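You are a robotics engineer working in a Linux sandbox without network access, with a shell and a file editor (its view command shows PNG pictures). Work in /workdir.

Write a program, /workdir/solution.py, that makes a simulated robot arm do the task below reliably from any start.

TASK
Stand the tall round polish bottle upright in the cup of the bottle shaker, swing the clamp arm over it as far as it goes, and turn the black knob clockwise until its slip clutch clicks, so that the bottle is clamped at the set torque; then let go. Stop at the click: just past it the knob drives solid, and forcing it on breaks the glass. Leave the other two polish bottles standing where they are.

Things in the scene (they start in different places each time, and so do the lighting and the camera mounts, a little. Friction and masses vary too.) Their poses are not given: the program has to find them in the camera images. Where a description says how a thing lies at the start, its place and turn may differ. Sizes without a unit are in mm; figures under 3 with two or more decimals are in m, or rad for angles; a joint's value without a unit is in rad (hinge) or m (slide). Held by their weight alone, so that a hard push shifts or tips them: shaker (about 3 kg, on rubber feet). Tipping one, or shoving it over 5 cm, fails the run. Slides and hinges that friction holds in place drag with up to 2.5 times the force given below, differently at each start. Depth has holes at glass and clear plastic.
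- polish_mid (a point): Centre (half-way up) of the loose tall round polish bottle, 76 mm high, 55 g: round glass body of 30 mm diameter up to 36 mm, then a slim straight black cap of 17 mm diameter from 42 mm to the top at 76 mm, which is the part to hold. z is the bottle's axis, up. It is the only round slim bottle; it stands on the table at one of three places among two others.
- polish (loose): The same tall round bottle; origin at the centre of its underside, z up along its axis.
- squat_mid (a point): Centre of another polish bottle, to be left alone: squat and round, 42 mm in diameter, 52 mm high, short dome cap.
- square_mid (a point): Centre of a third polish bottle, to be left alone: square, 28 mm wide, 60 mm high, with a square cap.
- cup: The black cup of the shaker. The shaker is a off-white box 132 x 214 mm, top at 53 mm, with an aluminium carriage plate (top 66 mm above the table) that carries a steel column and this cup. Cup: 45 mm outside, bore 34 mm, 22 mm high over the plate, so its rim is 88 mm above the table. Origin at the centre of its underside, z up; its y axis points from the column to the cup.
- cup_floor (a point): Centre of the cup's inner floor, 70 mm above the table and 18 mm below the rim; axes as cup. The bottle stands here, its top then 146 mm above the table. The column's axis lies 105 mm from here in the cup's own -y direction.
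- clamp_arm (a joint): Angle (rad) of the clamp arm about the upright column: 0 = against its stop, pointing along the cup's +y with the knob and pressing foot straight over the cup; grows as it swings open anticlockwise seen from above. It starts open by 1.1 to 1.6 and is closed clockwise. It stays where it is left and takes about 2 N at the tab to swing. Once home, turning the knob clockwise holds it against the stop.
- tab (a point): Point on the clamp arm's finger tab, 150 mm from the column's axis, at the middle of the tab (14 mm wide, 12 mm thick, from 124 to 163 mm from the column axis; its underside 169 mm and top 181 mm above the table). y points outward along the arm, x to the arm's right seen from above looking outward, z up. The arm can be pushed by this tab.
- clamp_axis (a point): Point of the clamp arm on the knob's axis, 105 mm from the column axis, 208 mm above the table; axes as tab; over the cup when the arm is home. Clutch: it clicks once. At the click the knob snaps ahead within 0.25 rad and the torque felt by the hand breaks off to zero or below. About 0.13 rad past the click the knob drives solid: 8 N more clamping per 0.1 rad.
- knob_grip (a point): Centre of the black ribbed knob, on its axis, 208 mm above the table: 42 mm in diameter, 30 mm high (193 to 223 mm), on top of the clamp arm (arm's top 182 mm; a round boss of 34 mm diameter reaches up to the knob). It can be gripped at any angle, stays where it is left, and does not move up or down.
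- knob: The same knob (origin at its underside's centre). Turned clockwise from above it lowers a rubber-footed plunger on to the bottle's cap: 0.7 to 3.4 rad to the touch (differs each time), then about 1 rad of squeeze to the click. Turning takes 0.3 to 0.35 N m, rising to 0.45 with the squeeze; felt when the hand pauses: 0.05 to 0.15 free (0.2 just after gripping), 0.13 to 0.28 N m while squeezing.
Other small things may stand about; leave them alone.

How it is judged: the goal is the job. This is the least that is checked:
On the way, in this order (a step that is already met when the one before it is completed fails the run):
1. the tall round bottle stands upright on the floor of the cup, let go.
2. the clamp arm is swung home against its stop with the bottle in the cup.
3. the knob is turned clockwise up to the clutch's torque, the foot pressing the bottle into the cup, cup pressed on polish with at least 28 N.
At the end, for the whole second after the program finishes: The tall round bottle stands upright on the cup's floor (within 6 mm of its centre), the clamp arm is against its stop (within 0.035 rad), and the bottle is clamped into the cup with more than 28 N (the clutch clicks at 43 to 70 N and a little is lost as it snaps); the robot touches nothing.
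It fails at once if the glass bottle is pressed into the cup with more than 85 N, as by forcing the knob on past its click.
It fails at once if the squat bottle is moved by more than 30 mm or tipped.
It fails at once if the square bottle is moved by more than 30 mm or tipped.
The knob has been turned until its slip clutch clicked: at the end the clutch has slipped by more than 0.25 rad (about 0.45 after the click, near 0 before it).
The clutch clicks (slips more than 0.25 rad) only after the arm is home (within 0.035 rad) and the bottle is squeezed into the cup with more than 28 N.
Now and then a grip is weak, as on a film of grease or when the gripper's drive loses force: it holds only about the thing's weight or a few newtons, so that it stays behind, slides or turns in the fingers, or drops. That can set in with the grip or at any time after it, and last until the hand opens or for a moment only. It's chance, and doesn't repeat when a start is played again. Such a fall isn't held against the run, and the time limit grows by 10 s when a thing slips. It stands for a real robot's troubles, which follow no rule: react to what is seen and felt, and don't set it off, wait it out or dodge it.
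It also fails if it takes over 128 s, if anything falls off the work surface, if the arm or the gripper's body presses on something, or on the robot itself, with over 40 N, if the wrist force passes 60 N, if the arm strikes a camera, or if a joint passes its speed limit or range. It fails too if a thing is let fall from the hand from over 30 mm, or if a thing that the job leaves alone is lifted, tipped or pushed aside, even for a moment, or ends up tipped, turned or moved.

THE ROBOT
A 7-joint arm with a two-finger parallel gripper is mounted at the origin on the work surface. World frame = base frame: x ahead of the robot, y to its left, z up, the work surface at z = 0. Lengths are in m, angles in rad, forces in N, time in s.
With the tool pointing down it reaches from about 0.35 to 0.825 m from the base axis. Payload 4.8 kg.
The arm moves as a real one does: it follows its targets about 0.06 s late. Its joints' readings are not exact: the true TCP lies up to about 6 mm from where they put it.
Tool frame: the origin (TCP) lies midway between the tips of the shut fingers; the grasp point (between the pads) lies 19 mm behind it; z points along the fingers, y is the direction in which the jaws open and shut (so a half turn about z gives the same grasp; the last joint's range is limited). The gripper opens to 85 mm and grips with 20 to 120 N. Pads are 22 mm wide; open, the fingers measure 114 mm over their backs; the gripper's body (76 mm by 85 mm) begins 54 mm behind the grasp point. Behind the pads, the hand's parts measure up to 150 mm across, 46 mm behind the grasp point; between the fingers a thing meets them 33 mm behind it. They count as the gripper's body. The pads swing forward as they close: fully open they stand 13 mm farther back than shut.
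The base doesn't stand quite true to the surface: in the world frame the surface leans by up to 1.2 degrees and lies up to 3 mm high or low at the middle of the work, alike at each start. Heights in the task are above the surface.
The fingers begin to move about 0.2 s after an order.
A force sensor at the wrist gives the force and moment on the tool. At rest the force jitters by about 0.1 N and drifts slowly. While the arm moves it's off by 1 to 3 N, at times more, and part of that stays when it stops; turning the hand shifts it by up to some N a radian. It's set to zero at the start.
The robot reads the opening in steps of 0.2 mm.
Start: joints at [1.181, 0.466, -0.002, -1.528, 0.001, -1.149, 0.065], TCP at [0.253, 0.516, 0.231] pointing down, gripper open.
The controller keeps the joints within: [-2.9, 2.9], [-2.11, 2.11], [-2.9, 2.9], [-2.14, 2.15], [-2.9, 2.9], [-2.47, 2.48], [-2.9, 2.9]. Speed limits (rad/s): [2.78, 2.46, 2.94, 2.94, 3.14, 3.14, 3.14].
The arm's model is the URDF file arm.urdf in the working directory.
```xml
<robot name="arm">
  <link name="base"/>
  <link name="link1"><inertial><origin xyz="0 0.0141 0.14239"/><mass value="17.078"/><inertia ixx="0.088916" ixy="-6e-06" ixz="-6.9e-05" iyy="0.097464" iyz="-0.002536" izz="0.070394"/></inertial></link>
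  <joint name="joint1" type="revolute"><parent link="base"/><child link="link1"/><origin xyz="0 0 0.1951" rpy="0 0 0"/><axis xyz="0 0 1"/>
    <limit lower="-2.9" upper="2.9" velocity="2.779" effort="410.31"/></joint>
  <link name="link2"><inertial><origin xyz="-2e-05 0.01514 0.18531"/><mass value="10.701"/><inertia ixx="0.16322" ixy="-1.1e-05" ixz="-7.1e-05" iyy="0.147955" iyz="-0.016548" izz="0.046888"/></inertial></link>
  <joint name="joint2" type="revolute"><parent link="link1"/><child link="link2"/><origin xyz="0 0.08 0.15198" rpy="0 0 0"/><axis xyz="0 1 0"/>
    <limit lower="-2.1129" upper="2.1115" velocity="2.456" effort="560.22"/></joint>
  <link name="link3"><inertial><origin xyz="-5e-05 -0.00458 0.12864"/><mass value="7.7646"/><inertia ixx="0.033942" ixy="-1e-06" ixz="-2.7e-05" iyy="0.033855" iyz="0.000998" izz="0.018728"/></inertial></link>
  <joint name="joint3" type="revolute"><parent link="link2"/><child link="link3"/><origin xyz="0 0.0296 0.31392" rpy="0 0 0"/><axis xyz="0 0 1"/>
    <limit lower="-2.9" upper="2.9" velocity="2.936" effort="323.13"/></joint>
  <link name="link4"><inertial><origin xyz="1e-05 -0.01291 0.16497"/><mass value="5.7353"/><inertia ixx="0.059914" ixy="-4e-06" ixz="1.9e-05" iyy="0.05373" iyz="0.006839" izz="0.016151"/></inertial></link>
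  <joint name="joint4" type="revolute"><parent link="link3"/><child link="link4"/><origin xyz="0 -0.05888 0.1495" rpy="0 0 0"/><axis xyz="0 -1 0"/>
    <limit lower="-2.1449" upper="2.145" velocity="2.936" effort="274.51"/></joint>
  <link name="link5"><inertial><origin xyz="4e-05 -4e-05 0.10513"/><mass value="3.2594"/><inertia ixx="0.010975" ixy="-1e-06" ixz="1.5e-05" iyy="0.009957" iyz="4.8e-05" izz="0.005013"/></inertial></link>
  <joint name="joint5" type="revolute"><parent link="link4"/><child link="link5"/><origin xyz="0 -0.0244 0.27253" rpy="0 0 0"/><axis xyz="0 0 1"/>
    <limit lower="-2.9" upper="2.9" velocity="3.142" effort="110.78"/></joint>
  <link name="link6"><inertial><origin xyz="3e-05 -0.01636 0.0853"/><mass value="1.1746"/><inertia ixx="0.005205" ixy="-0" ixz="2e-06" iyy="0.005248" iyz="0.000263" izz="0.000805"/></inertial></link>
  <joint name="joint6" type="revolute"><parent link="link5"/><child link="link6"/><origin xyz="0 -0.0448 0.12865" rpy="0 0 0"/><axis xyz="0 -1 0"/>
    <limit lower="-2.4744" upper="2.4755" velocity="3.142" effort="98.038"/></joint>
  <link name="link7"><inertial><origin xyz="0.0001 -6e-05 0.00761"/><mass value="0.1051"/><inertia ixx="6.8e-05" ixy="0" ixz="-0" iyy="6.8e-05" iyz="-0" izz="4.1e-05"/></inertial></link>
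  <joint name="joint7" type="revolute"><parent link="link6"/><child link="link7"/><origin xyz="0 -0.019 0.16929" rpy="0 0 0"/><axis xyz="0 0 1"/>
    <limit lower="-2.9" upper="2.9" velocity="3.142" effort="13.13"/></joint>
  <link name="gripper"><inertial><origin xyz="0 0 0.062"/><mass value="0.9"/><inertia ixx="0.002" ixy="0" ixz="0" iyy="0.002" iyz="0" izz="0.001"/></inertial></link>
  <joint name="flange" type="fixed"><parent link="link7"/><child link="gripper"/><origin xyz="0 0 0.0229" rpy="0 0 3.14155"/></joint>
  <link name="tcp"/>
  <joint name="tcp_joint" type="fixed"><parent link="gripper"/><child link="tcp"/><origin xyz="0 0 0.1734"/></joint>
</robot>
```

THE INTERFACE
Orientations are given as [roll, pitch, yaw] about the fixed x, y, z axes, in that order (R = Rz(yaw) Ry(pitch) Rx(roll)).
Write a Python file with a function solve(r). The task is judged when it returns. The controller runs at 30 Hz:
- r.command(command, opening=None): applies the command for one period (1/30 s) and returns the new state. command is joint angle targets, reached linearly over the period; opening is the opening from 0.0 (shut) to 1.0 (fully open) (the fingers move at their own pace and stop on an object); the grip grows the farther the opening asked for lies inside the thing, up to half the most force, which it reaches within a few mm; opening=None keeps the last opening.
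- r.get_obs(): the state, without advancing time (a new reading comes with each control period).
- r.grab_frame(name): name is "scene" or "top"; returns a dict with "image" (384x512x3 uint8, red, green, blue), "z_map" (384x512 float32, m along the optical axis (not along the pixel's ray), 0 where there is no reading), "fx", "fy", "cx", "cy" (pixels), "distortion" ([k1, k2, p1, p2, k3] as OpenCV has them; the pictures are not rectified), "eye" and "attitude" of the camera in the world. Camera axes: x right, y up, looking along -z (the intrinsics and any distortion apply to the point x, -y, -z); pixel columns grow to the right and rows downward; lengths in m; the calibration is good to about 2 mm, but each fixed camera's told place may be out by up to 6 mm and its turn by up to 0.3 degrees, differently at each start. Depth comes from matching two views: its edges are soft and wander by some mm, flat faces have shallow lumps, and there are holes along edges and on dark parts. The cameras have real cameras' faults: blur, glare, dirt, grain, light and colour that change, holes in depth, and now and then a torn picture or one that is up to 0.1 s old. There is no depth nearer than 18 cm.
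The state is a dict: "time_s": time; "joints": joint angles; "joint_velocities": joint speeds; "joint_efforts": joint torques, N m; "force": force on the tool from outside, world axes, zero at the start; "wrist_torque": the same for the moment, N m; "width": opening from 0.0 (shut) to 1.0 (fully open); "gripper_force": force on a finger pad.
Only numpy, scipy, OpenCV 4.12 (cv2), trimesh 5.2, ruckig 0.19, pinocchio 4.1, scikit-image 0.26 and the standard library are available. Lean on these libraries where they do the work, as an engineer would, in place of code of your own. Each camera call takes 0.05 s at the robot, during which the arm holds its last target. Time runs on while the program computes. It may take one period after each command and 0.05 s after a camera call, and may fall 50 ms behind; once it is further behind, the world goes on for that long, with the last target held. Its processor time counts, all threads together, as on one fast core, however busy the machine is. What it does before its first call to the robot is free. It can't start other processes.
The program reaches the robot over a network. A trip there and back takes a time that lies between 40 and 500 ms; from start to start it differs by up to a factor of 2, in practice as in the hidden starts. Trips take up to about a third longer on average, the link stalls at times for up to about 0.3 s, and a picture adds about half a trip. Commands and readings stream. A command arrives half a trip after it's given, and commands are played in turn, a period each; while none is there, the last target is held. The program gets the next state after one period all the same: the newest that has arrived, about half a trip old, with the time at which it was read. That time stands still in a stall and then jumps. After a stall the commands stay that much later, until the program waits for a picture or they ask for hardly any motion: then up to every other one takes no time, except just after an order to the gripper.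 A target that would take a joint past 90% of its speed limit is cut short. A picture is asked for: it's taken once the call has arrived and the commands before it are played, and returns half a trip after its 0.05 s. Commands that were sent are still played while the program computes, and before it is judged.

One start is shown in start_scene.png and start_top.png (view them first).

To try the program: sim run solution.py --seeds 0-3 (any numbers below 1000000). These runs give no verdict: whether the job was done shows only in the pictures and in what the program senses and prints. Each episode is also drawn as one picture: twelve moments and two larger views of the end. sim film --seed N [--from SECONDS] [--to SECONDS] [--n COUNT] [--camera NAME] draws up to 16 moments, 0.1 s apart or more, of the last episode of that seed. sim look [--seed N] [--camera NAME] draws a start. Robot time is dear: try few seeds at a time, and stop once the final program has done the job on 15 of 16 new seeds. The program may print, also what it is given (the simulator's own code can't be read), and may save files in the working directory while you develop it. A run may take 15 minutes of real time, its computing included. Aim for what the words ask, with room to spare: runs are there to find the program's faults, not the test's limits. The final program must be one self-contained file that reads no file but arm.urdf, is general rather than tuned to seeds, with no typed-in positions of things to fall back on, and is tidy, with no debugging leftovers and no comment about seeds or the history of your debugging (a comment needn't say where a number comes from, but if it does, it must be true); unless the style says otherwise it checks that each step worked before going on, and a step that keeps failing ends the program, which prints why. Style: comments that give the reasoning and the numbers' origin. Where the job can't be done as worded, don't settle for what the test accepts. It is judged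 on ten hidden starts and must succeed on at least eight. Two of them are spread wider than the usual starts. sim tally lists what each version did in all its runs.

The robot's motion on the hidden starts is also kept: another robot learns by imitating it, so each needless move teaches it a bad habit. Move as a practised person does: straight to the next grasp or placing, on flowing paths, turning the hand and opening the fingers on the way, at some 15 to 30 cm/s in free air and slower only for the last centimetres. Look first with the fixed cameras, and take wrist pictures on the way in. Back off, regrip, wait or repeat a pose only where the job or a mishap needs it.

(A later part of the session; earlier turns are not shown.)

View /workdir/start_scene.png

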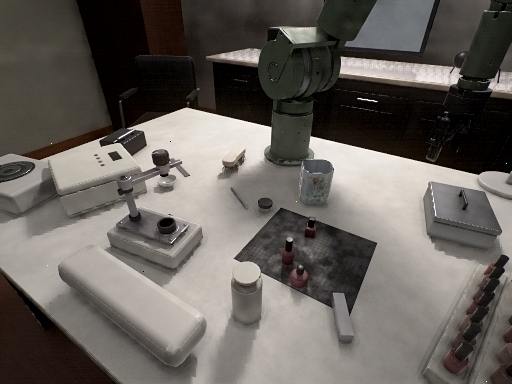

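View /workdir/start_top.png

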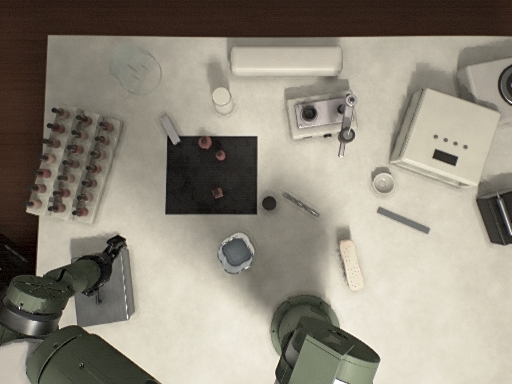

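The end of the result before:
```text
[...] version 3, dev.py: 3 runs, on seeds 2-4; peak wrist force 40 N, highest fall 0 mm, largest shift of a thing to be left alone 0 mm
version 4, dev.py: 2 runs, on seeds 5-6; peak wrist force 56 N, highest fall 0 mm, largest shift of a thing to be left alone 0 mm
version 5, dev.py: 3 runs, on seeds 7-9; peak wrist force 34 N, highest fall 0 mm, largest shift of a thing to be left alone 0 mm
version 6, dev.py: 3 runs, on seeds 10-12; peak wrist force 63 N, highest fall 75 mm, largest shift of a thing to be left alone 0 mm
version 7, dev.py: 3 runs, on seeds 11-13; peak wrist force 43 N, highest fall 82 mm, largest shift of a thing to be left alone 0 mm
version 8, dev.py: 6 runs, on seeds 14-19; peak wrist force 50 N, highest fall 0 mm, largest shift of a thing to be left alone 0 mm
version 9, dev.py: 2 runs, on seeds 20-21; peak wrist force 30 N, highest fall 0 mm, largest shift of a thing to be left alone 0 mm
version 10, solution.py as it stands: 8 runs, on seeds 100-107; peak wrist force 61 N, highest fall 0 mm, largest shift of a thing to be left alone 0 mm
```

```bash
cd /workdir && sed -n 295,560p solution.py
```

```bash
cd /workdir && sed -n 560,785p solution.py
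```

View /workdir/pics/part_1_100.png

View /workdir/pics/part_2_103.png

```text
        good = np.array([[share > 0.45 for _, share in thing] for thing in fits])
        bore, share = scene.fit_outline(BORE, seen[1, 0], (1.5, 1.2))
        if share > 0.6:
            seen[1, 0] = (seen[1, 0] + bore) / 2
        # The cameras should differ by the same shift for both things; one poor outline is made up from that.
        shifts = (seen[:, 1] - seen[:, 0])[good.all(1)]
        if good.sum() < 3 or np.linalg.norm(shifts[0] - shifts[-1]) > 0.009 or np.linalg.norm(shifts[0]) > 0.025:
            raise Failure("the cameras do not agree on the shaker")
        for thing, cam in zip(*np.nonzero(~good)):
            seen[thing, cam] = seen[thing, 1 - cam] + shifts[0] * (1 if cam else -1)
        self.cup_seen = dict(zip((scene.name, top.name), seen[1]))
        knob, self.cup = seen.mean(1)
        # Cup and knob are both one arm's length from the column, and the arm opens anticlockwise.
        chord = knob - self.cup
        self.opened = 2 * np.arcsin(min(np.linalg.norm(chord) / 2 / ARM_LEN, 1.0))
        self.home = bearing(chord) - (np.pi + self.opened) / 2
        self.home = bearing(self.cup) + wrap(self.home - bearing(self.cup))
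        self.column = self.cup - ARM_LEN * heading(self.home)

    def common(self, cam, xy):
        """A place seen by one camera, freed of that camera's offset against the mean of both."""
        return xy + self.cup - self.cup_seen[cam.name]


def find_standing(scene, top, shaker, margin=0.0):
    """The place of the tall bottle standing on the table; None if none fits, or none by that margin of misfit."""
    holes = ndimage.binary_erosion(np.isnan(scene.height), np.ones((3, 3)))  # not the thin ones along edges
    found = []
    for spot in top.red_spots() + scene.red_spots():
        around = top.heights_near(spot, 0.032, 0.045)
        if np.sum(np.abs(around) < 0.009) <= 0.5 * len(around):
            continue  # on a rack, or part of something larger
        base = np.r_[spot, 0]
        (in_scene, scene_fit), (in_top, top_fit) = scene.match_bottle(base, 4), top.match_bottle(base, 4)
        if max(scene_fit, top_fit) < 0.72:
            continue  # the tall bottle matches by about 0.9 in at least one camera
        # A height read in front of the bottle's axis that is well above it belongs to something in between.
        axis = base + np.linspace(0.005, 0.072, 15)[:, None] * UP
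        hidden = scene.sample(scene.height, axis) > axis[:, 2] + 0.03
        if hidden[:8].sum() > 2:
            scene_fit = 0.6
        weights = (1.1 - np.array([scene_fit, top_fit])) ** -4  # a clear match outweighs a poor one
        xy = np.average([shaker.common(scene, in_scene), shaker.common(top, in_top)], 0, weights)
        # The scene camera reads the three bottles as 74 to 76, 57 to 63 and 49 to 53 mm high. The top
        # camera's soft depth takes about 10 mm off the slim cap and tells them apart only roughly.
        scene_height, top_height = scene.top_near(spot), top.top_near(spot)
        cap_unseen = scene_height < 0.070 and (hidden | scene.sample(holes, axis))[-4:].sum() > 2
        misfit = 8.0 if cap_unseen else ((scene_height - 0.075) / 0.003) ** 2
        misfit += ((top_height - 0.065) / 0.008) ** 2 + 20 * (1 - scene_fit) + 10 * (1 - top_fit)
        found.append((misfit, xy))
    best, xy = min(found, key=lambda f: f[0], default=(np.inf, None))
    rival = any(misfit < best + margin and np.linalg.norm(other - xy) > 0.03 for misfit, other in found)
    return xy if best < 18 and not rival else None  # in plain view the tall one scores under 8, the others 20 up


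def find_lying(scene, top, before):
    """The middle of the fallen bottle's body and the bearing of its cap, or None.

    It is the one red thing lying where the first pictures' heights (before) show bare table.
    """
    def fresh(cam):
        was_bare = ndimage.maximum_filter(np.nan_to_num(before[cam.name]), 3) < 0.010
        p = cam.points[was_bare & (cam.height > 0.012) & (cam.height < 0.038)]
        return p[in_reach(p), :2]

    points = [fresh(scene), fresh(top)]
    for spot in top.red_spots() + scene.red_spots():
        near = [p[np.linalg.norm(p - spot, axis=1) < 0.07] for p in points]
        if sum(np.sum(np.linalg.norm(p - spot, axis=1) < 0.02) for p in near) < 50:
            continue
        # The cap is the part that sticks out beyond the body.
        out = np.concatenate(near) - spot
        out = out[np.linalg.norm(out, axis=1) > 0.032]
        if len(out) < 10:
            continue
        rough = bearing(np.median(out, axis=0))

        def fit(angle):
            lay = Rotation.from_euler("ZY", [angle, np.pi / 2]).as_matrix()
            base = np.r_[spot - BODY_MID * heading(angle), BODY_R]
            xy, scores = zip(*(cam.match_bottle(base, 4, lay=lay) for cam in (scene, top)))
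            middle = np.mean(xy, 0) + BODY_MID * heading(angle)
            # Each camera's cap points should lie on the axis through its own sight of the body.
            aside = np.concatenate([((p - at) @ heading(angle + np.pi / 2))[(p - at) @ heading(angle) > 0.045]
                                    for p, at in zip(near, xy)])
            return middle, np.mean(scores), np.median(aside) if len(aside) else 0.0

        angle = rough + fit(rough)[2] / 0.04
        middle, score, _ = fit(angle)
        if score > 0.6 and scene.top_near(middle) < 0.045:
            return middle, angle
    return None


def hand_room(obstacles, at):
    """The gap, up to 15 mm, between the obstacles and the hand at this pose, opened for the cap."""
    near = obstacles[np.linalg.norm(obstacles[:, :2] - at[:2], axis=1) < 0.25]
    # Soft depth reads small things too low, and the top camera sees only tops: raise them and fill in below.
    near = np.concatenate([(near + 0.012 * UP) * [1, 1, share] for share in (1.0, 0.7, 0.4)])
    local = (near - at[:3]) @ hand_axes(at)
    room = 0.015
    # Half width, half length along the jaws, and start behind the TCP of the fingers, their links and the body.
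    for width, length, start in ((0.012, CAP_OPENING / 2 + 0.015, 0.0), (0.02, 0.053, 0.038), (0.02, 0.068, 0.052),
                                 (0.04, 0.045, 0.07)):
        outside = np.c_[np.abs(local[:, :2]) - [width, length], local[:, 2] + start]
        room = np.linalg.norm(np.maximum(outside, 0), axis=1).min(initial=room)
    return room


def height_along(obstacles, a, b, half_width):
    """The highest obstacle within half_width of the line from a to b."""
    along = np.clip((obstacles[:, :2] - a) @ (b - a) / ((b - a) @ (b - a) + 1e-12), 0, 1)
    beside = np.linalg.norm(obstacles[:, :2] - a - along[:, None] * (b - a), axis=1)
    return obstacles[beside < half_width, 2].max(initial=0.0)


# ---------------------------------------------------------------------------------------------- moving

class Robot:
    """Streams hand poses to the arm and keeps the newest reading."""

    def __init__(self, r):
        self.r = r
        self.model = pin.buildModelFromUrdf("arm.urdf")
        self.data = self.model.createData()
        self.tcp = self.model.getFrameId("tcp")
        self.opening = FULL_OPENING
        self.weakest_grip = 0.0  # the least pad force since the last grip was made
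        self.read()
        self.q, self.target = np.array(self.state["joints"]), self.pose.copy()

    def read(self, state=None):
        self.state = state or self.r.get_obs()
        q = np.asarray(self.state["joints"])
        pin.framesForwardKinematics(self.model, self.data, q)
        hand = self.data.oMf[self.tcp]
        p, jaws = ARM_R.T @ (hand.translation - ARM_P), ARM_R.T @ hand.rotation[:, 1]
        yaw = q[0] - q[6]  # roughly, and without a jump at pi
        self.pose = pose(p, p[2], yaw + wrap(bearing(jaws) + np.pi / 2 - yaw))
        self.force = TABLE_R.T @ self.state["force"]
        # An upward force at the tips of a leaning hand makes a moment too, which is taken out.
        lever = SENSOR_Z * ARM_R.T @ hand.rotation[:, 2]
        self.moment = TABLE_R.T @ self.state["wrist_torque"] - self.force[2] * np.array([lever[1], -lever[0], 0])
        self.width = self.state["width"] * FULL_OPENING
        self.grip = self.state["gripper_force"]
        self.weakest_grip = min(self.weakest_grip, self.grip)

    def solve(self, target, q):
        """Joint angles near q for a hand pose, with the spare joint 3 left as it is; None if there are none."""
        p, R = ARM_P + ARM_R @ target[:3], ARM_R @ hand_axes(target)
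        q, free = q.copy(), [0, 1, 3, 4, 5, 6]
        for _ in range(30):
            J = pin.computeFrameJacobian(self.model, self.data, q, self.tcp, pin.LOCAL_WORLD_ALIGNED)[:, free]
            hand = pin.updateFramePlacement(self.model, self.data, self.tcp)
            error = np.r_[p - hand.translation, pin.log3(R @ hand.rotation.T)]
            if np.abs(error).max() < 1e-5:
                inside = (q > self.model.lowerPositionLimit + 0.02) & (q < self.model.upperPositionLimit - 0.02)
                return q if inside.all() else None
            q[free] += np.linalg.solve(J.T @ J + 1e-5 * np.eye(6), J.T @ error)
        return None

    def can_reach(self, target):
        q = self.q.copy()
        q[0] = bearing(target)
        q[6] = q[0] - target[3]
        return self.solve(target, q) is not None

    def step(self, target=None):
        if target is not None:
            q = self.solve(target, self.q)
            if q is None:
                raise Failure(f"the hand cannot reach {np.round(target, 3)}")
            self.q, self.target = q, np.array(target)
        self.read(self.r.command(self.q, self.opening / FULL_OPENING))

    def wait(self, seconds, until=lambda: False):
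        """Hold still for that long, or until the condition is met; returns whether it was."""
        for _ in range(round(seconds / DT)):
            self.step()
            if until():
                return True
        return False

    def plan(self, legs):
        """One pose per period along straight (pose, speed) legs, with the corners and ends rounded off."""
        poses = np.array([self.target] + [p for p, _ in legs])
        moves = np.diff(poses, axis=0)
        durations = np.maximum(np.linalg.norm(moves[:, :3], axis=1) / [speed for _, speed in legs],
                               np.hypot(moves[:, 3], 2 * moves[:, 4]) / TURN_SPEED)
        times = np.r_[0, np.cumsum(durations + 1e-6)]
        window = np.hanning(round(BLEND / DT) + 2)[1:-1]
        t = np.arange(2 - len(window), times[-1] / DT + len(window)) * DT
        return np.array([np.convolve(np.interp(t, times, c), window / window.sum(), "valid") for c in poses.T]).T

    def can_follow(self, legs):
        """Whether the legs stay within the joints' ranges and 80% of their speeds."""
        q = self.q
        for target in self.plan(legs):
            q, last = self.solve(target, q), q
            if q is None or (np.abs(q - last) > 0.8 * DT * self.model.velocityLimit).any():
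                return False
        return True

    def move(self, legs, abort=lambda: False):
        """Follow the legs; on abort, brake along the path over a quarter second and return False."""
        path = self.plan(legs)
        for i, target in enumerate(path):
            self.step(target)
            if abort():
                for at in i + np.cumsum(np.linspace(1, 0, 8)[1:]):
                    self.step(np.array([np.interp(at, np.arange(len(path)), c) for c in path.T]))
                return False
        return True

    def turning(self):
        return self.state["joint_velocities"][6] > 0.12

    def side_force(self, moment, below):
        """The level force that gives this wrist moment when it acts that far below the TCP.

        The moment is far less disturbed by the arm's own motion than the force reading is.
        """
        return np.array([-moment[1], moment[0]]) / (SENSOR_Z + below)


# --------------------------------------------------------------------------------------------- the job

class Job:
    def __init__(self, r):
        self.robot = Robot(r)
        self.out_of_sight = self.robot.target.copy()  # the hand starts clear of both cameras' view of the work
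        self.scene, self.top = Camera(r, "scene"), Camera(r, "top")
        self.shaker, self.first_place = self.survey()
        self.first_heights = {cam.name: cam.height for cam in (self.scene, self.top)}
        self.obstacles = self.top.obstacles(self.first_place)
        # The hand is wound anticlockwise on its first move, ready for the tab and the knob.
        self.place_yaw = bearing(self.shaker.cup) + WOUND
        self.to_camera = unit(self.scene.eye[:2] - self.shaker.cup)
        self.hold_z = HOLD_Z  # the TCP's height above the held bottle's base
        self.hold_z_sure = True
        self.lean = 0.0  # of the hand that holds the bottle upright
        self.turned = 0.0  # the hand's turn with the knob so far

    def run(self):
        bottle = self.first_place
        for _ in range(4):
            if (self.pick(bottle) and self.carry() and self.insert()) or self.fell_into_cup():
                self.clamp(self.swing_arm())
                return
            print("The bottle got away; looking for it.")
            bottle = self.find_again(bottle)
        raise Failure("the bottle keeps getting away")

    def survey(self):
        """Find the shaker and the bottle, with new pictures if these ones leave doubt."""
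        for margin in (6.0, 6.0, 3.0, 0.0):
            try:
                shaker = Shaker(self.scene, self.top)
                bottle = find_standing(self.scene, self.top, shaker, margin)
                if bottle is not None:
                    return shaker, bottle
                trouble = Failure("the tall bottle is not seen")
            except Failure as failure:
                trouble = failure
            self.scene.look()
            self.top.look()
```

```text
            self.top.look()
        raise trouble

    def look(self):
        """Take a scene picture, and the reading that goes with it."""
        self.scene.look()
        self.robot.read()

    # ---- the bottle

    def empty_handed(self):
        return self.robot.width < self.robot.opening + 0.0008 and self.robot.grip < 0.3

    def grip_cap(self):
        """Close on the cap, and once more if the grip comes out weak; returns whether it is in the fingers."""
        robot = self.robot
        for last_try in (False, True):
            robot.opening = CAP_FIRM
            robot.wait(2.0, lambda: robot.width < 2 * CAP_R + 0.001)
            if robot.wait(0.5, lambda: robot.grip > 45) or last_try or self.empty_handed():
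                break
            robot.opening = 2 * CAP_R + 0.008
            robot.wait(2.0, lambda: robot.width > 2 * CAP_R + 0.005)
        robot.weakest_grip = robot.grip
        return 2 * CAP_R - 0.003 < robot.width < 2 * CAP_R + 0.001

    def holding(self, xy, z):
        """The hand's pose at the cup, with the bottle's base at height z."""
        return pose(xy, self.hold_z + z, self.place_yaw, self.lean)

    def pick(self, xy):
        """Take the standing bottle by its cap; returns whether it is in the fingers."""
        robot = self.robot
        near = self.obstacles[np.linalg.norm(self.obstacles[:, :2] - xy, axis=1) < 0.1]
        yaws = min(self.place_yaw, bearing(xy) + WOUND) - np.arange(0, np.pi, 0.2)
        # Within 0.42 m of the base the elbow cannot fold enough for an upright hand, so there it leans.
        for leans in ((0.0,), (0.1, -0.1), (0.2, -0.2), (0.3, -0.3)):
            grasps = list(filter(robot.can_reach, (pose(xy, HOLD_Z, yaw, lean) for yaw in yaws for lean in leans)))
            if grasps:
                break
        else:
            raise Failure("the bottle is out of reach")
        at = max(grasps, key=lambda at: hand_room(near, at) + 0.002 * at[3])  # a radian of winding is worth 2 mm
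        above = max(0.115, height_along(self.obstacles, xy + 0.06 * unit(robot.target[:2] - xy), xy, 0.05) + 0.02)
        robot.opening, self.lean = CAP_OPENING, at[4]
        robot.move([(pose(xy, above, *at[3:]), FREE_SPEED), (pose(xy, 0.085, *at[3:]), 0.18), (at, 0.08)])
        held = self.grip_cap()
        # The bottle still stands on the table, so from here on its height is known through the hand's.
        # Freed of the table, it was measured to hang 0.7 mm lower.
        self.hold_z = robot.pose[2] + 0.0007
        return held

    def carry(self):
        """Bring the bottle to just short of the cup; returns False if it is lost on the way."""
        robot = self.robot
        at = robot.target.copy()
        hover = self.shaker.cup + 0.01 * self.to_camera  # here the camera has the black bore behind its base
        short = hover + 0.02 * unit(at[:2] - hover)
        z = max(height_along(self.obstacles, at[:2], short, 0.035) + 0.02, HOVER_Z)
        return robot.move([(at + pose((0, 0), 0.01, 0), 0.1), (at + pose((0, 0), z - 0.01, 0), FREE_SPEED),
                           (self.holding(short, z), FREE_SPEED), (self.holding(hover, HOVER_Z), 0.08)],
                          abort=self.empty_handed)

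    def sighted_centre(self):
        """Where the hand must be for the bottle to be over the bore, by the last picture; None if it is not seen.

        Colour gives the bottle's place across the view. Along the view a pixel is 5 mm, so that is taken
        from the bottle's lower edge, which stands out sharply against the black cup.
        """
        at, cup = self.robot.pose, self.shaker.cup_seen["scene"]
        z = at[2] - self.hold_z
        xy, match = self.scene.match_bottle(np.r_[at[:2] + cup - self.shaker.cup, z], 9)
        if match < 0.75:
            return None
        edge, fit = self.scene.fit_outline(solid([(BODY_R, z), (BODY_R, z + 0.03)]), xy, (2.5, 1.5), True)
        return at[:2] + cup - (edge if fit > 0.6 else xy)

    def aim(self):
        """Look at the hovering bottle, and return where the hand must be to lower it."""
        self.robot.wait(0.13)  # a picture may be 0.1 s old
        for _ in range(2):
            self.look()
            centre = self.sighted_centre()
            self.hold_z_sure = centre is not None and self.robot.weakest_grip > 45
            if centre is None:
                continue
            # A bottle that has slid down in the pads looks nearer to the camera. Errors of place were seen to
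            # reach 5 mm. More than that is put down to sliding if the grip has flagged, and much more in any case.
            nearer = (self.shaker.cup - centre) @ self.to_camera
            if nearer < (0.009 if self.hold_z_sure else 0.005):
                self.hold_z_sure &= nearer < 0.005
                return centre
            sight = self.scene.eye - np.r_[self.shaker.cup, HOVER_Z]
            self.hold_z += nearer * sight[2] / np.linalg.norm(sight[:2])
            self.hold_z_sure = False
            return centre + nearer * self.to_camera
        return self.shaker.cup  # the rest is left to touch

    def lower(self, xy):
        """Lower the bottle at xy until it bears on something; returns the upward force then felt."""
        robot = self.robot
        robot.opening = CAP_LIGHT
        force0, moment0 = robot.force.copy(), robot.moment.copy()
        target, speed, resting = robot.target.copy(), 0.0, 0.0
        for _ in range(round(15 / DT)):
            upward = robot.force[2] - force0[2]
            side = robot.side_force(robot.moment - moment0, self.hold_z)
            z, z_read = target[2] - self.hold_z, robot.pose[2] - self.hold_z
            rubbing = np.linalg.norm(side) > max(0.4, 0.7 * upward) and z_read < RIM_Z + 0.002
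            # A weak grip gives way at a few N, so a small force that lasts counts as well as a large one.
            resting = resting + DT if upward > 1.3 and not rubbing else 0.0
            if upward > (10 if rubbing else 4) or resting > 0.3 or z < FLOOR_Z - 0.01 or self.empty_handed():
                break
            if rubbing:  # on the bore's edge or wall: give way towards the middle
                xy = xy + 0.003 * DT * unit(side)
            way = xy - target[:2]
            target[:2] += unit(way) * min(0.18 * np.linalg.norm(way), 0.03 * DT)
            # Creep where the rim and the floor are due, and go no more than 3 mm past them unseen.
            # After a slip they may come anywhere.
            if not self.hold_z_sure or robot.weakest_grip < 18:
                wanted = 0.02 if z > RIM_Z + 0.009 else 0.007
                lowest = min(z_read, RIM_Z + 0.009) - 0.003
            elif z_read > RIM_Z - 0.0015:
                wanted = np.clip(3 * (z - RIM_Z - 0.001), 0.007, 0.03)
                lowest = min(z_read, RIM_Z) - 0.003
            else:
                wanted = 0.03 if z > FLOOR_Z + 0.005 else 0.007
                lowest = min(z_read, FLOOR_Z) - 0.001
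            if np.linalg.norm(way) > 0.002:
                lowest = max(lowest, RIM_Z + 0.006)
            speed += 0.4 * (wanted * (z > lowest) - speed)
            target[2] -= speed * DT
            robot.step(target)
        return upward

    def seen_in_cup(self):
        """Whether a new picture shows the bottle down in the cup, rather than on its rim or not at all."""
        self.look()
        cup = self.shaker.cup_seen["scene"]
        down = self.scene.match_bottle(np.r_[cup, FLOOR_Z], 1, BODY_IN_CUP)[1]
        # A bottle on the rim fits the seated outline badly, but a seated one fits either fairly well.
        return down > max(0.7, self.scene.match_bottle(np.r_[cup, RIM_Z], 3)[1] - 0.04)

    def insert(self):
        """Stand the bottle on the cup's floor; returns False if it is lost."""
        robot = self.robot
        xy, felt_shift = self.aim(), np.zeros(2)
        for _ in range(7):
            if self.empty_handed():
                return False
            force0, moment0 = robot.force.copy(), robot.moment.copy()
            upward = self.lower(xy)
            if self.empty_handed():
                return False
            robot.step(self.holding(robot.target, robot.pose[2] - self.hold_z))
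            if (abs(robot.pose[2] - self.hold_z - FLOOR_Z) < 0.003 and upward > 4) or self.seen_in_cup():
                return True
            print("The bottle caught on the cup's rim; lining it up again.")
            # It stands on the rim. That fixes its height, so the picture now tells its place truly.
            at, force, moment = robot.pose.copy(), robot.force - force0, robot.moment - moment0
            self.hold_z = at[2] - RIM_Z
            centre = self.sighted_centre()
            if centre is None:
                centre = at[:2] - felt_shift
            if np.linalg.norm(centre + felt_shift - at[:2]) < 0.0015:
                # It looks right and yet is caught. The moment about its base shows on which side.
                about_base = moment[:2] - (SENSOR_Z + self.hold_z) * np.array([force[1], -force[0]])
                felt_shift -= 0.0025 * unit(np.array([-about_base[1], about_base[0]]))
            xy = centre + felt_shift
            # Under load the joints stick for some 7 mm of target, so a smaller lift would not free it.
            robot.move([(self.holding(at, RIM_Z + 0.011), 0.06), (self.holding(xy, RIM_Z + 0.015), 0.03)])
            robot.wait(1.5, lambda: robot.pose[2] > at[2] + 0.012)
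        raise Failure("the bottle does not go into the cup")

    # ---- after a slip

    def fell_into_cup(self):
        return np.linalg.norm(self.robot.target[:2] - self.shaker.cup) < 0.03 and self.seen_in_cup()

    def still_standing(self, xy):
        """The bottle's place if a new picture shows it upright near xy, else None."""
        self.look()
        seen, match = self.scene.match_bottle(np.r_[xy, 0], 8)
        if match > 0.8 and 0.069 < self.scene.top_near(seen) < 0.085:
            return self.shaker.common(self.scene, seen)
        return None

    def find_again(self, was):
        """Find the bottle after it got away, stand it up if it has fallen, and return its place."""
        robot = self.robot
        robot.opening = CAP_OPENING
        robot.wait(0.3)  # the fingers start 0.2 s after the order
        if robot.target[2] < 0.12:
            robot.move([(pose(robot.target, 0.14, robot.target[3]), 0.2)])
        xy = self.still_standing(was)
        if xy is not None:
            return xy
        for _ in range(3):
            robot.move([(pose(robot.target, CLEAR_Z, robot.target[3]), FREE_SPEED), (self.out_of_sight, FREE_SPEED)])
            xy, cap_bearing = self.search()
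            if cap_bearing is not None:
                xy = self.stand_up(xy, cap_bearing)
            if xy is not None:
                return xy
        raise Failure("the fallen bottle cannot be stood up")

    def search(self):
        """The lost bottle's place at rest, and its cap's bearing if it is lying (else None)."""
        last = None
        for _ in range(8):
            self.scene.look()
            self.top.look()
            lying = find_lying(self.scene, self.top, self.first_heights)
            if lying is None:
                xy = find_standing(self.scene, self.top, self.shaker)
                if xy is not None and height_along(self.obstacles, xy, xy, 0.01) == 0:  # not one of the others
                    return xy, None
            elif last and np.linalg.norm(lying[0] - last[0]) < 0.003:  # it has stopped rolling
                return lying
            last = lying
        raise Failure("the dropped bottle is not seen at rest on the table")

    def free_site(self, near):
        """A bare spot of table close by, with room all round for a leaning hand."""
        steps = np.arange(-0.2, 0.21, 0.02)
        spots = near + np.dstack(np.meshgrid(steps, steps)).reshape(-1, 2)
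```

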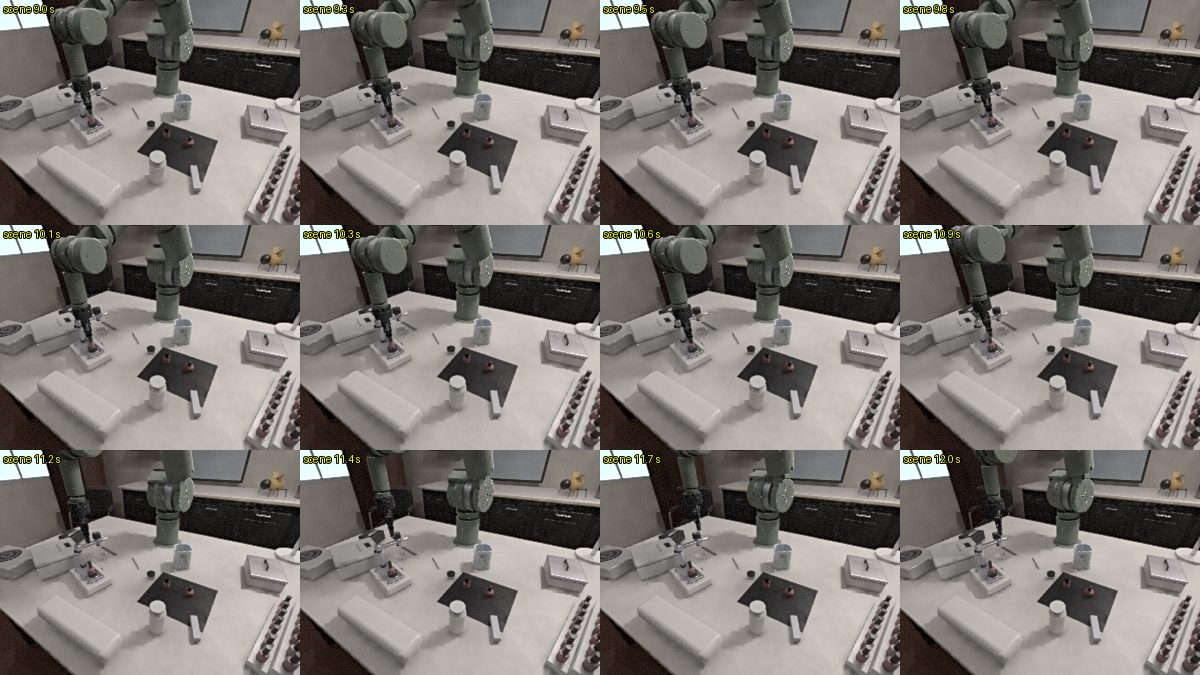

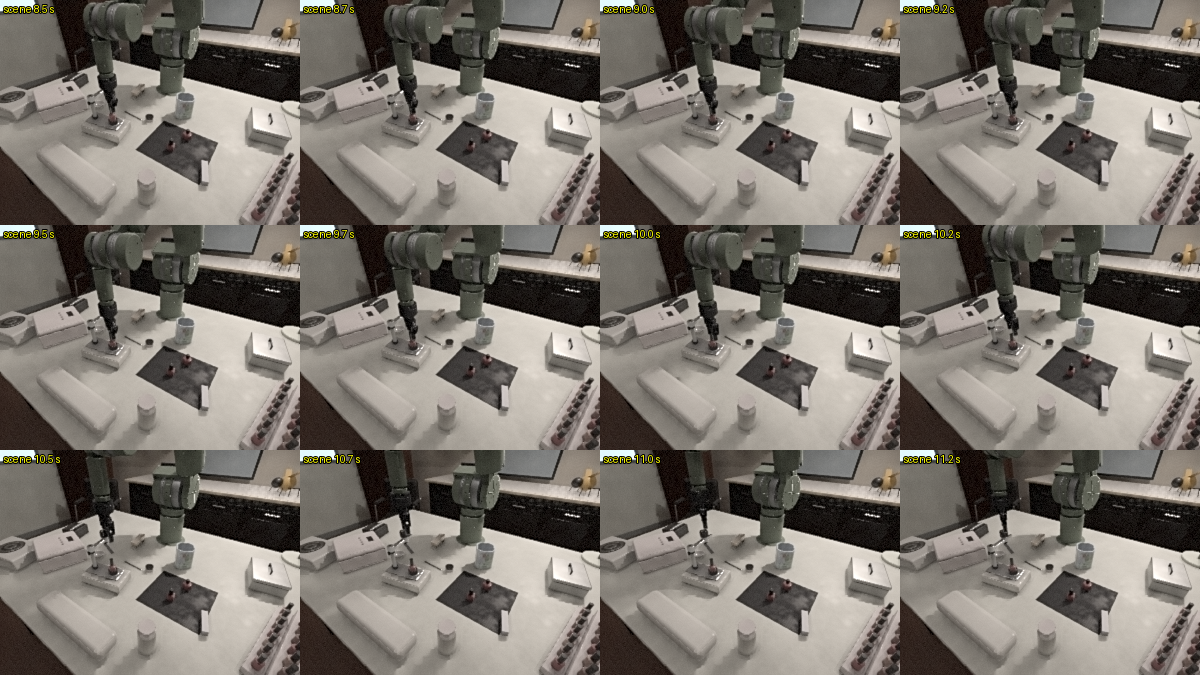

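View /workdir/pics/film_39_100.png

View /workdir/pics/film_39_103.png

```bash
cd /workdir && cat off.py; cat cap.py; ls data logs pics | head -120; sim look --help
```

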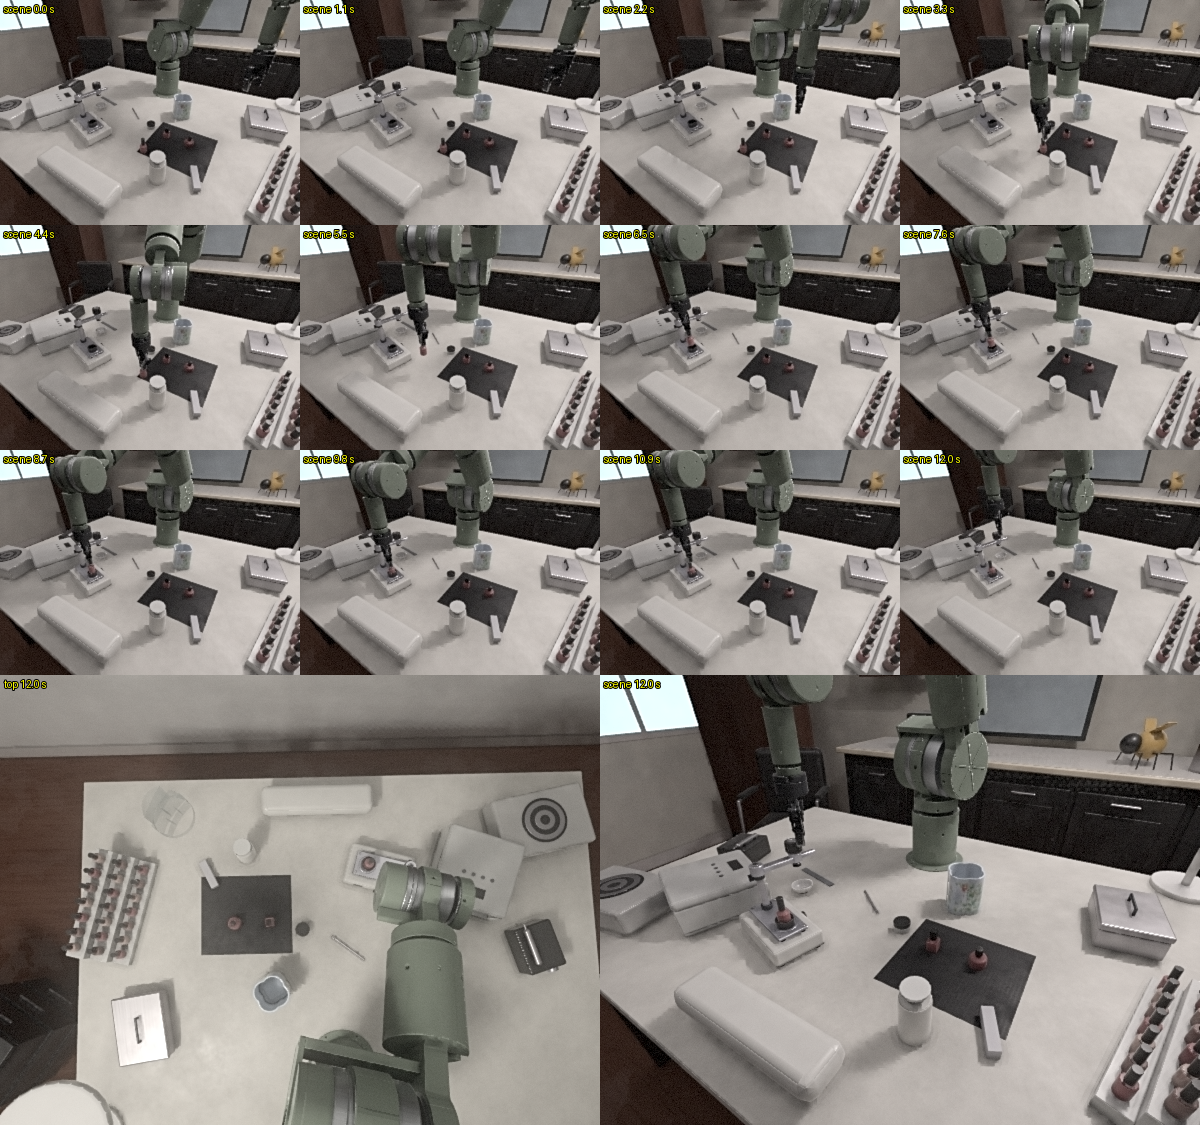

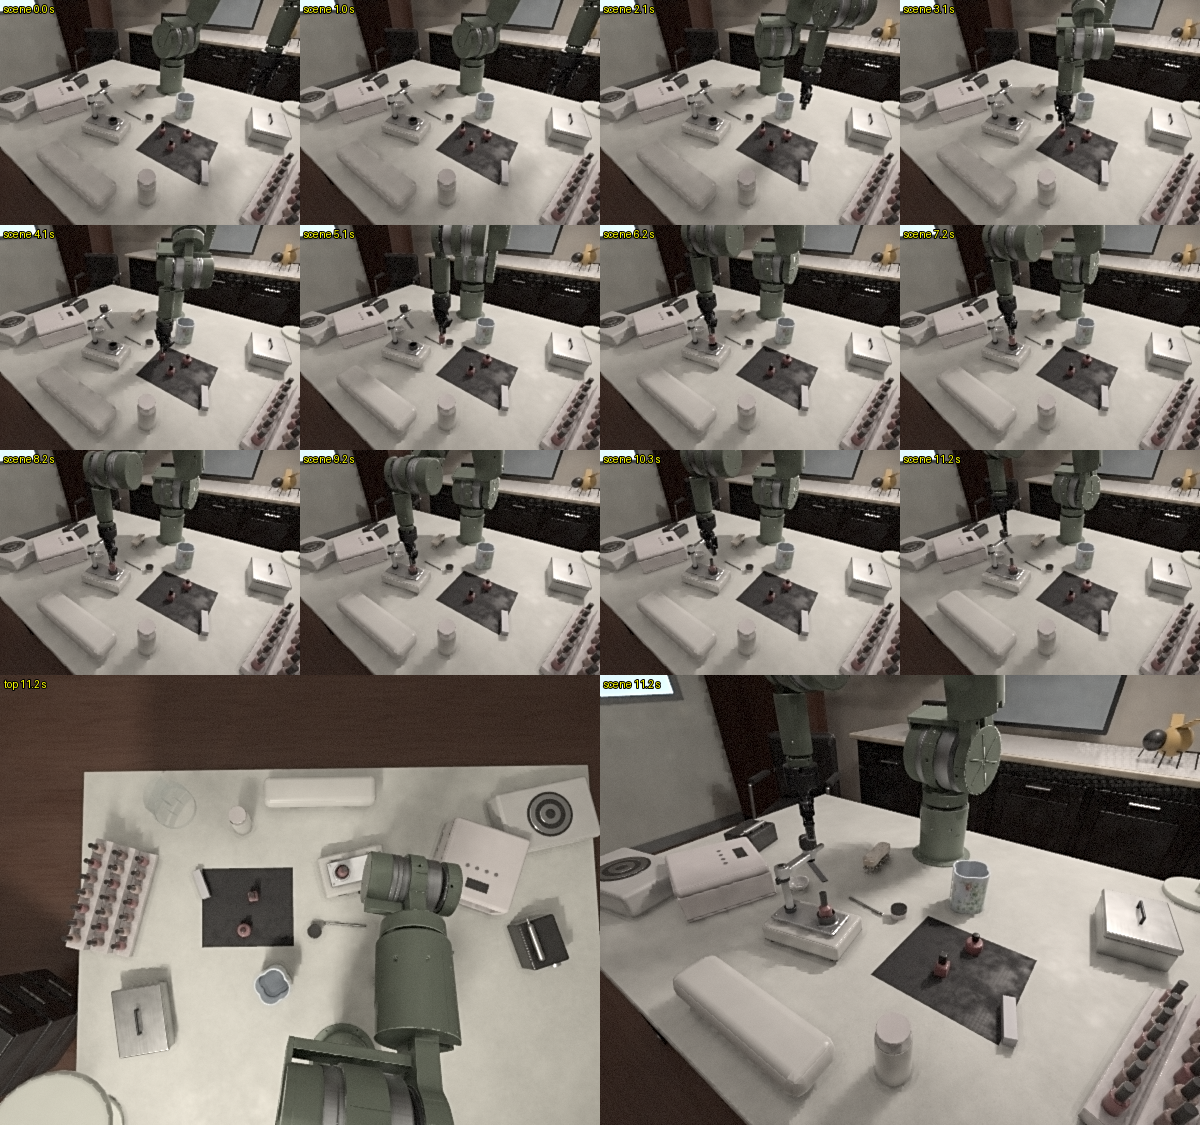

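```text
import pickle,sys,glob,time
import solution as S, numpy as np
np.set_printoptions(precision=1,suppress=True,linewidth=200)
class R:
    def __init__(s,fr): s.fr=dict(fr)
    def grab_frame(s,n): return s.fr[n]
if __name__=='__main__':
  for k in range(8):
    fr=pickle.load(open(f"data/f{k}.pkl","rb"))
    for j in(0,2,4):
        t=time.time();r=R(fr[j:j+2]);sc,tp=S.Camera(r,'scene'),S.Camera(r,'top')
        try: sh=S.Shaker(sc,tp)
        except S.Failure as e: print(k,j,e);continue
        b=S.find_standing(sc,tp,sh);ob=tp.obstacles();w=S.bearing(sh.cup)+S.WOUND
        print(k,j,sh.cup*1e3,round(sh.home,2),round(sh.opened,2),b if b is None else (b*1e3,round(S.height_along(ob,b,sh.cup+.02*S.unit(b-sh.cup),.035),3)),round(time.time()-t,2))
import numpy as np, pickle, time, os
def solve(r):
    o=r.get_obs(); print(o)
    fr=[]
    for i in range(3):
        for n in ("scene","top"):
            f=r.grab_frame(n); fr.append((n,f)); print(n, r.get_obs()["time_s"])
    print({k:v for k,v in fr[0][1].items() if k not in("image","z_map")})
    print({k:v for k,v in fr[1][1].items() if k not in("image","z_map")})
    k=len(os.listdir("/workdir/data"))
    pickle.dump(fr,open(f"/workdir/data/f{k}.pkl","wb"))
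data:
f0.pkl
f1.pkl
f2.pkl
f3.pkl
f4.pkl
f5.pkl
f6.pkl
f7.pkl

logs:
0.pkl
1.pkl
10.pkl
11.pkl
12.pkl
13.pkl
14.pkl
15.pkl
16.pkl
17.pkl
18.pkl
19.pkl
2.pkl
20.pkl
21.pkl
3.pkl
4.pkl
5.pkl
6.pkl
7.pkl
8.pkl
9.pkl

pics:
film_12_2.png
film_12_3.png
film_12_4.png
film_14_5.png
film_14_6.png
film_17_7.png
film_17_8.png
film_17_9.png
film_20_10.png
film_20_11.png
film_20_12.png
film_23_11.png
film_23_12.png
film_23_13.png
film_29_14.png
film_29_15.png
film_29_16.png
film_29_17.png
film_29_18.png
film_29_19.png
film_31_20.png
film_31_21.png
film_39_100.png
film_39_101.png
film_39_102.png
film_39_103.png
film_39_104.png
film_39_105.png
film_39_106.png
film_39_107.png
film_9_1.png
look_1.png
part_0_11.png
part_1_100.png
part_2_103.png
usage: sim look [-h] [--seed SEED] [--camera CAMERA]

options:
  -h, --help       show this help message and exit
  --seed SEED
  --camera CAMERA
```

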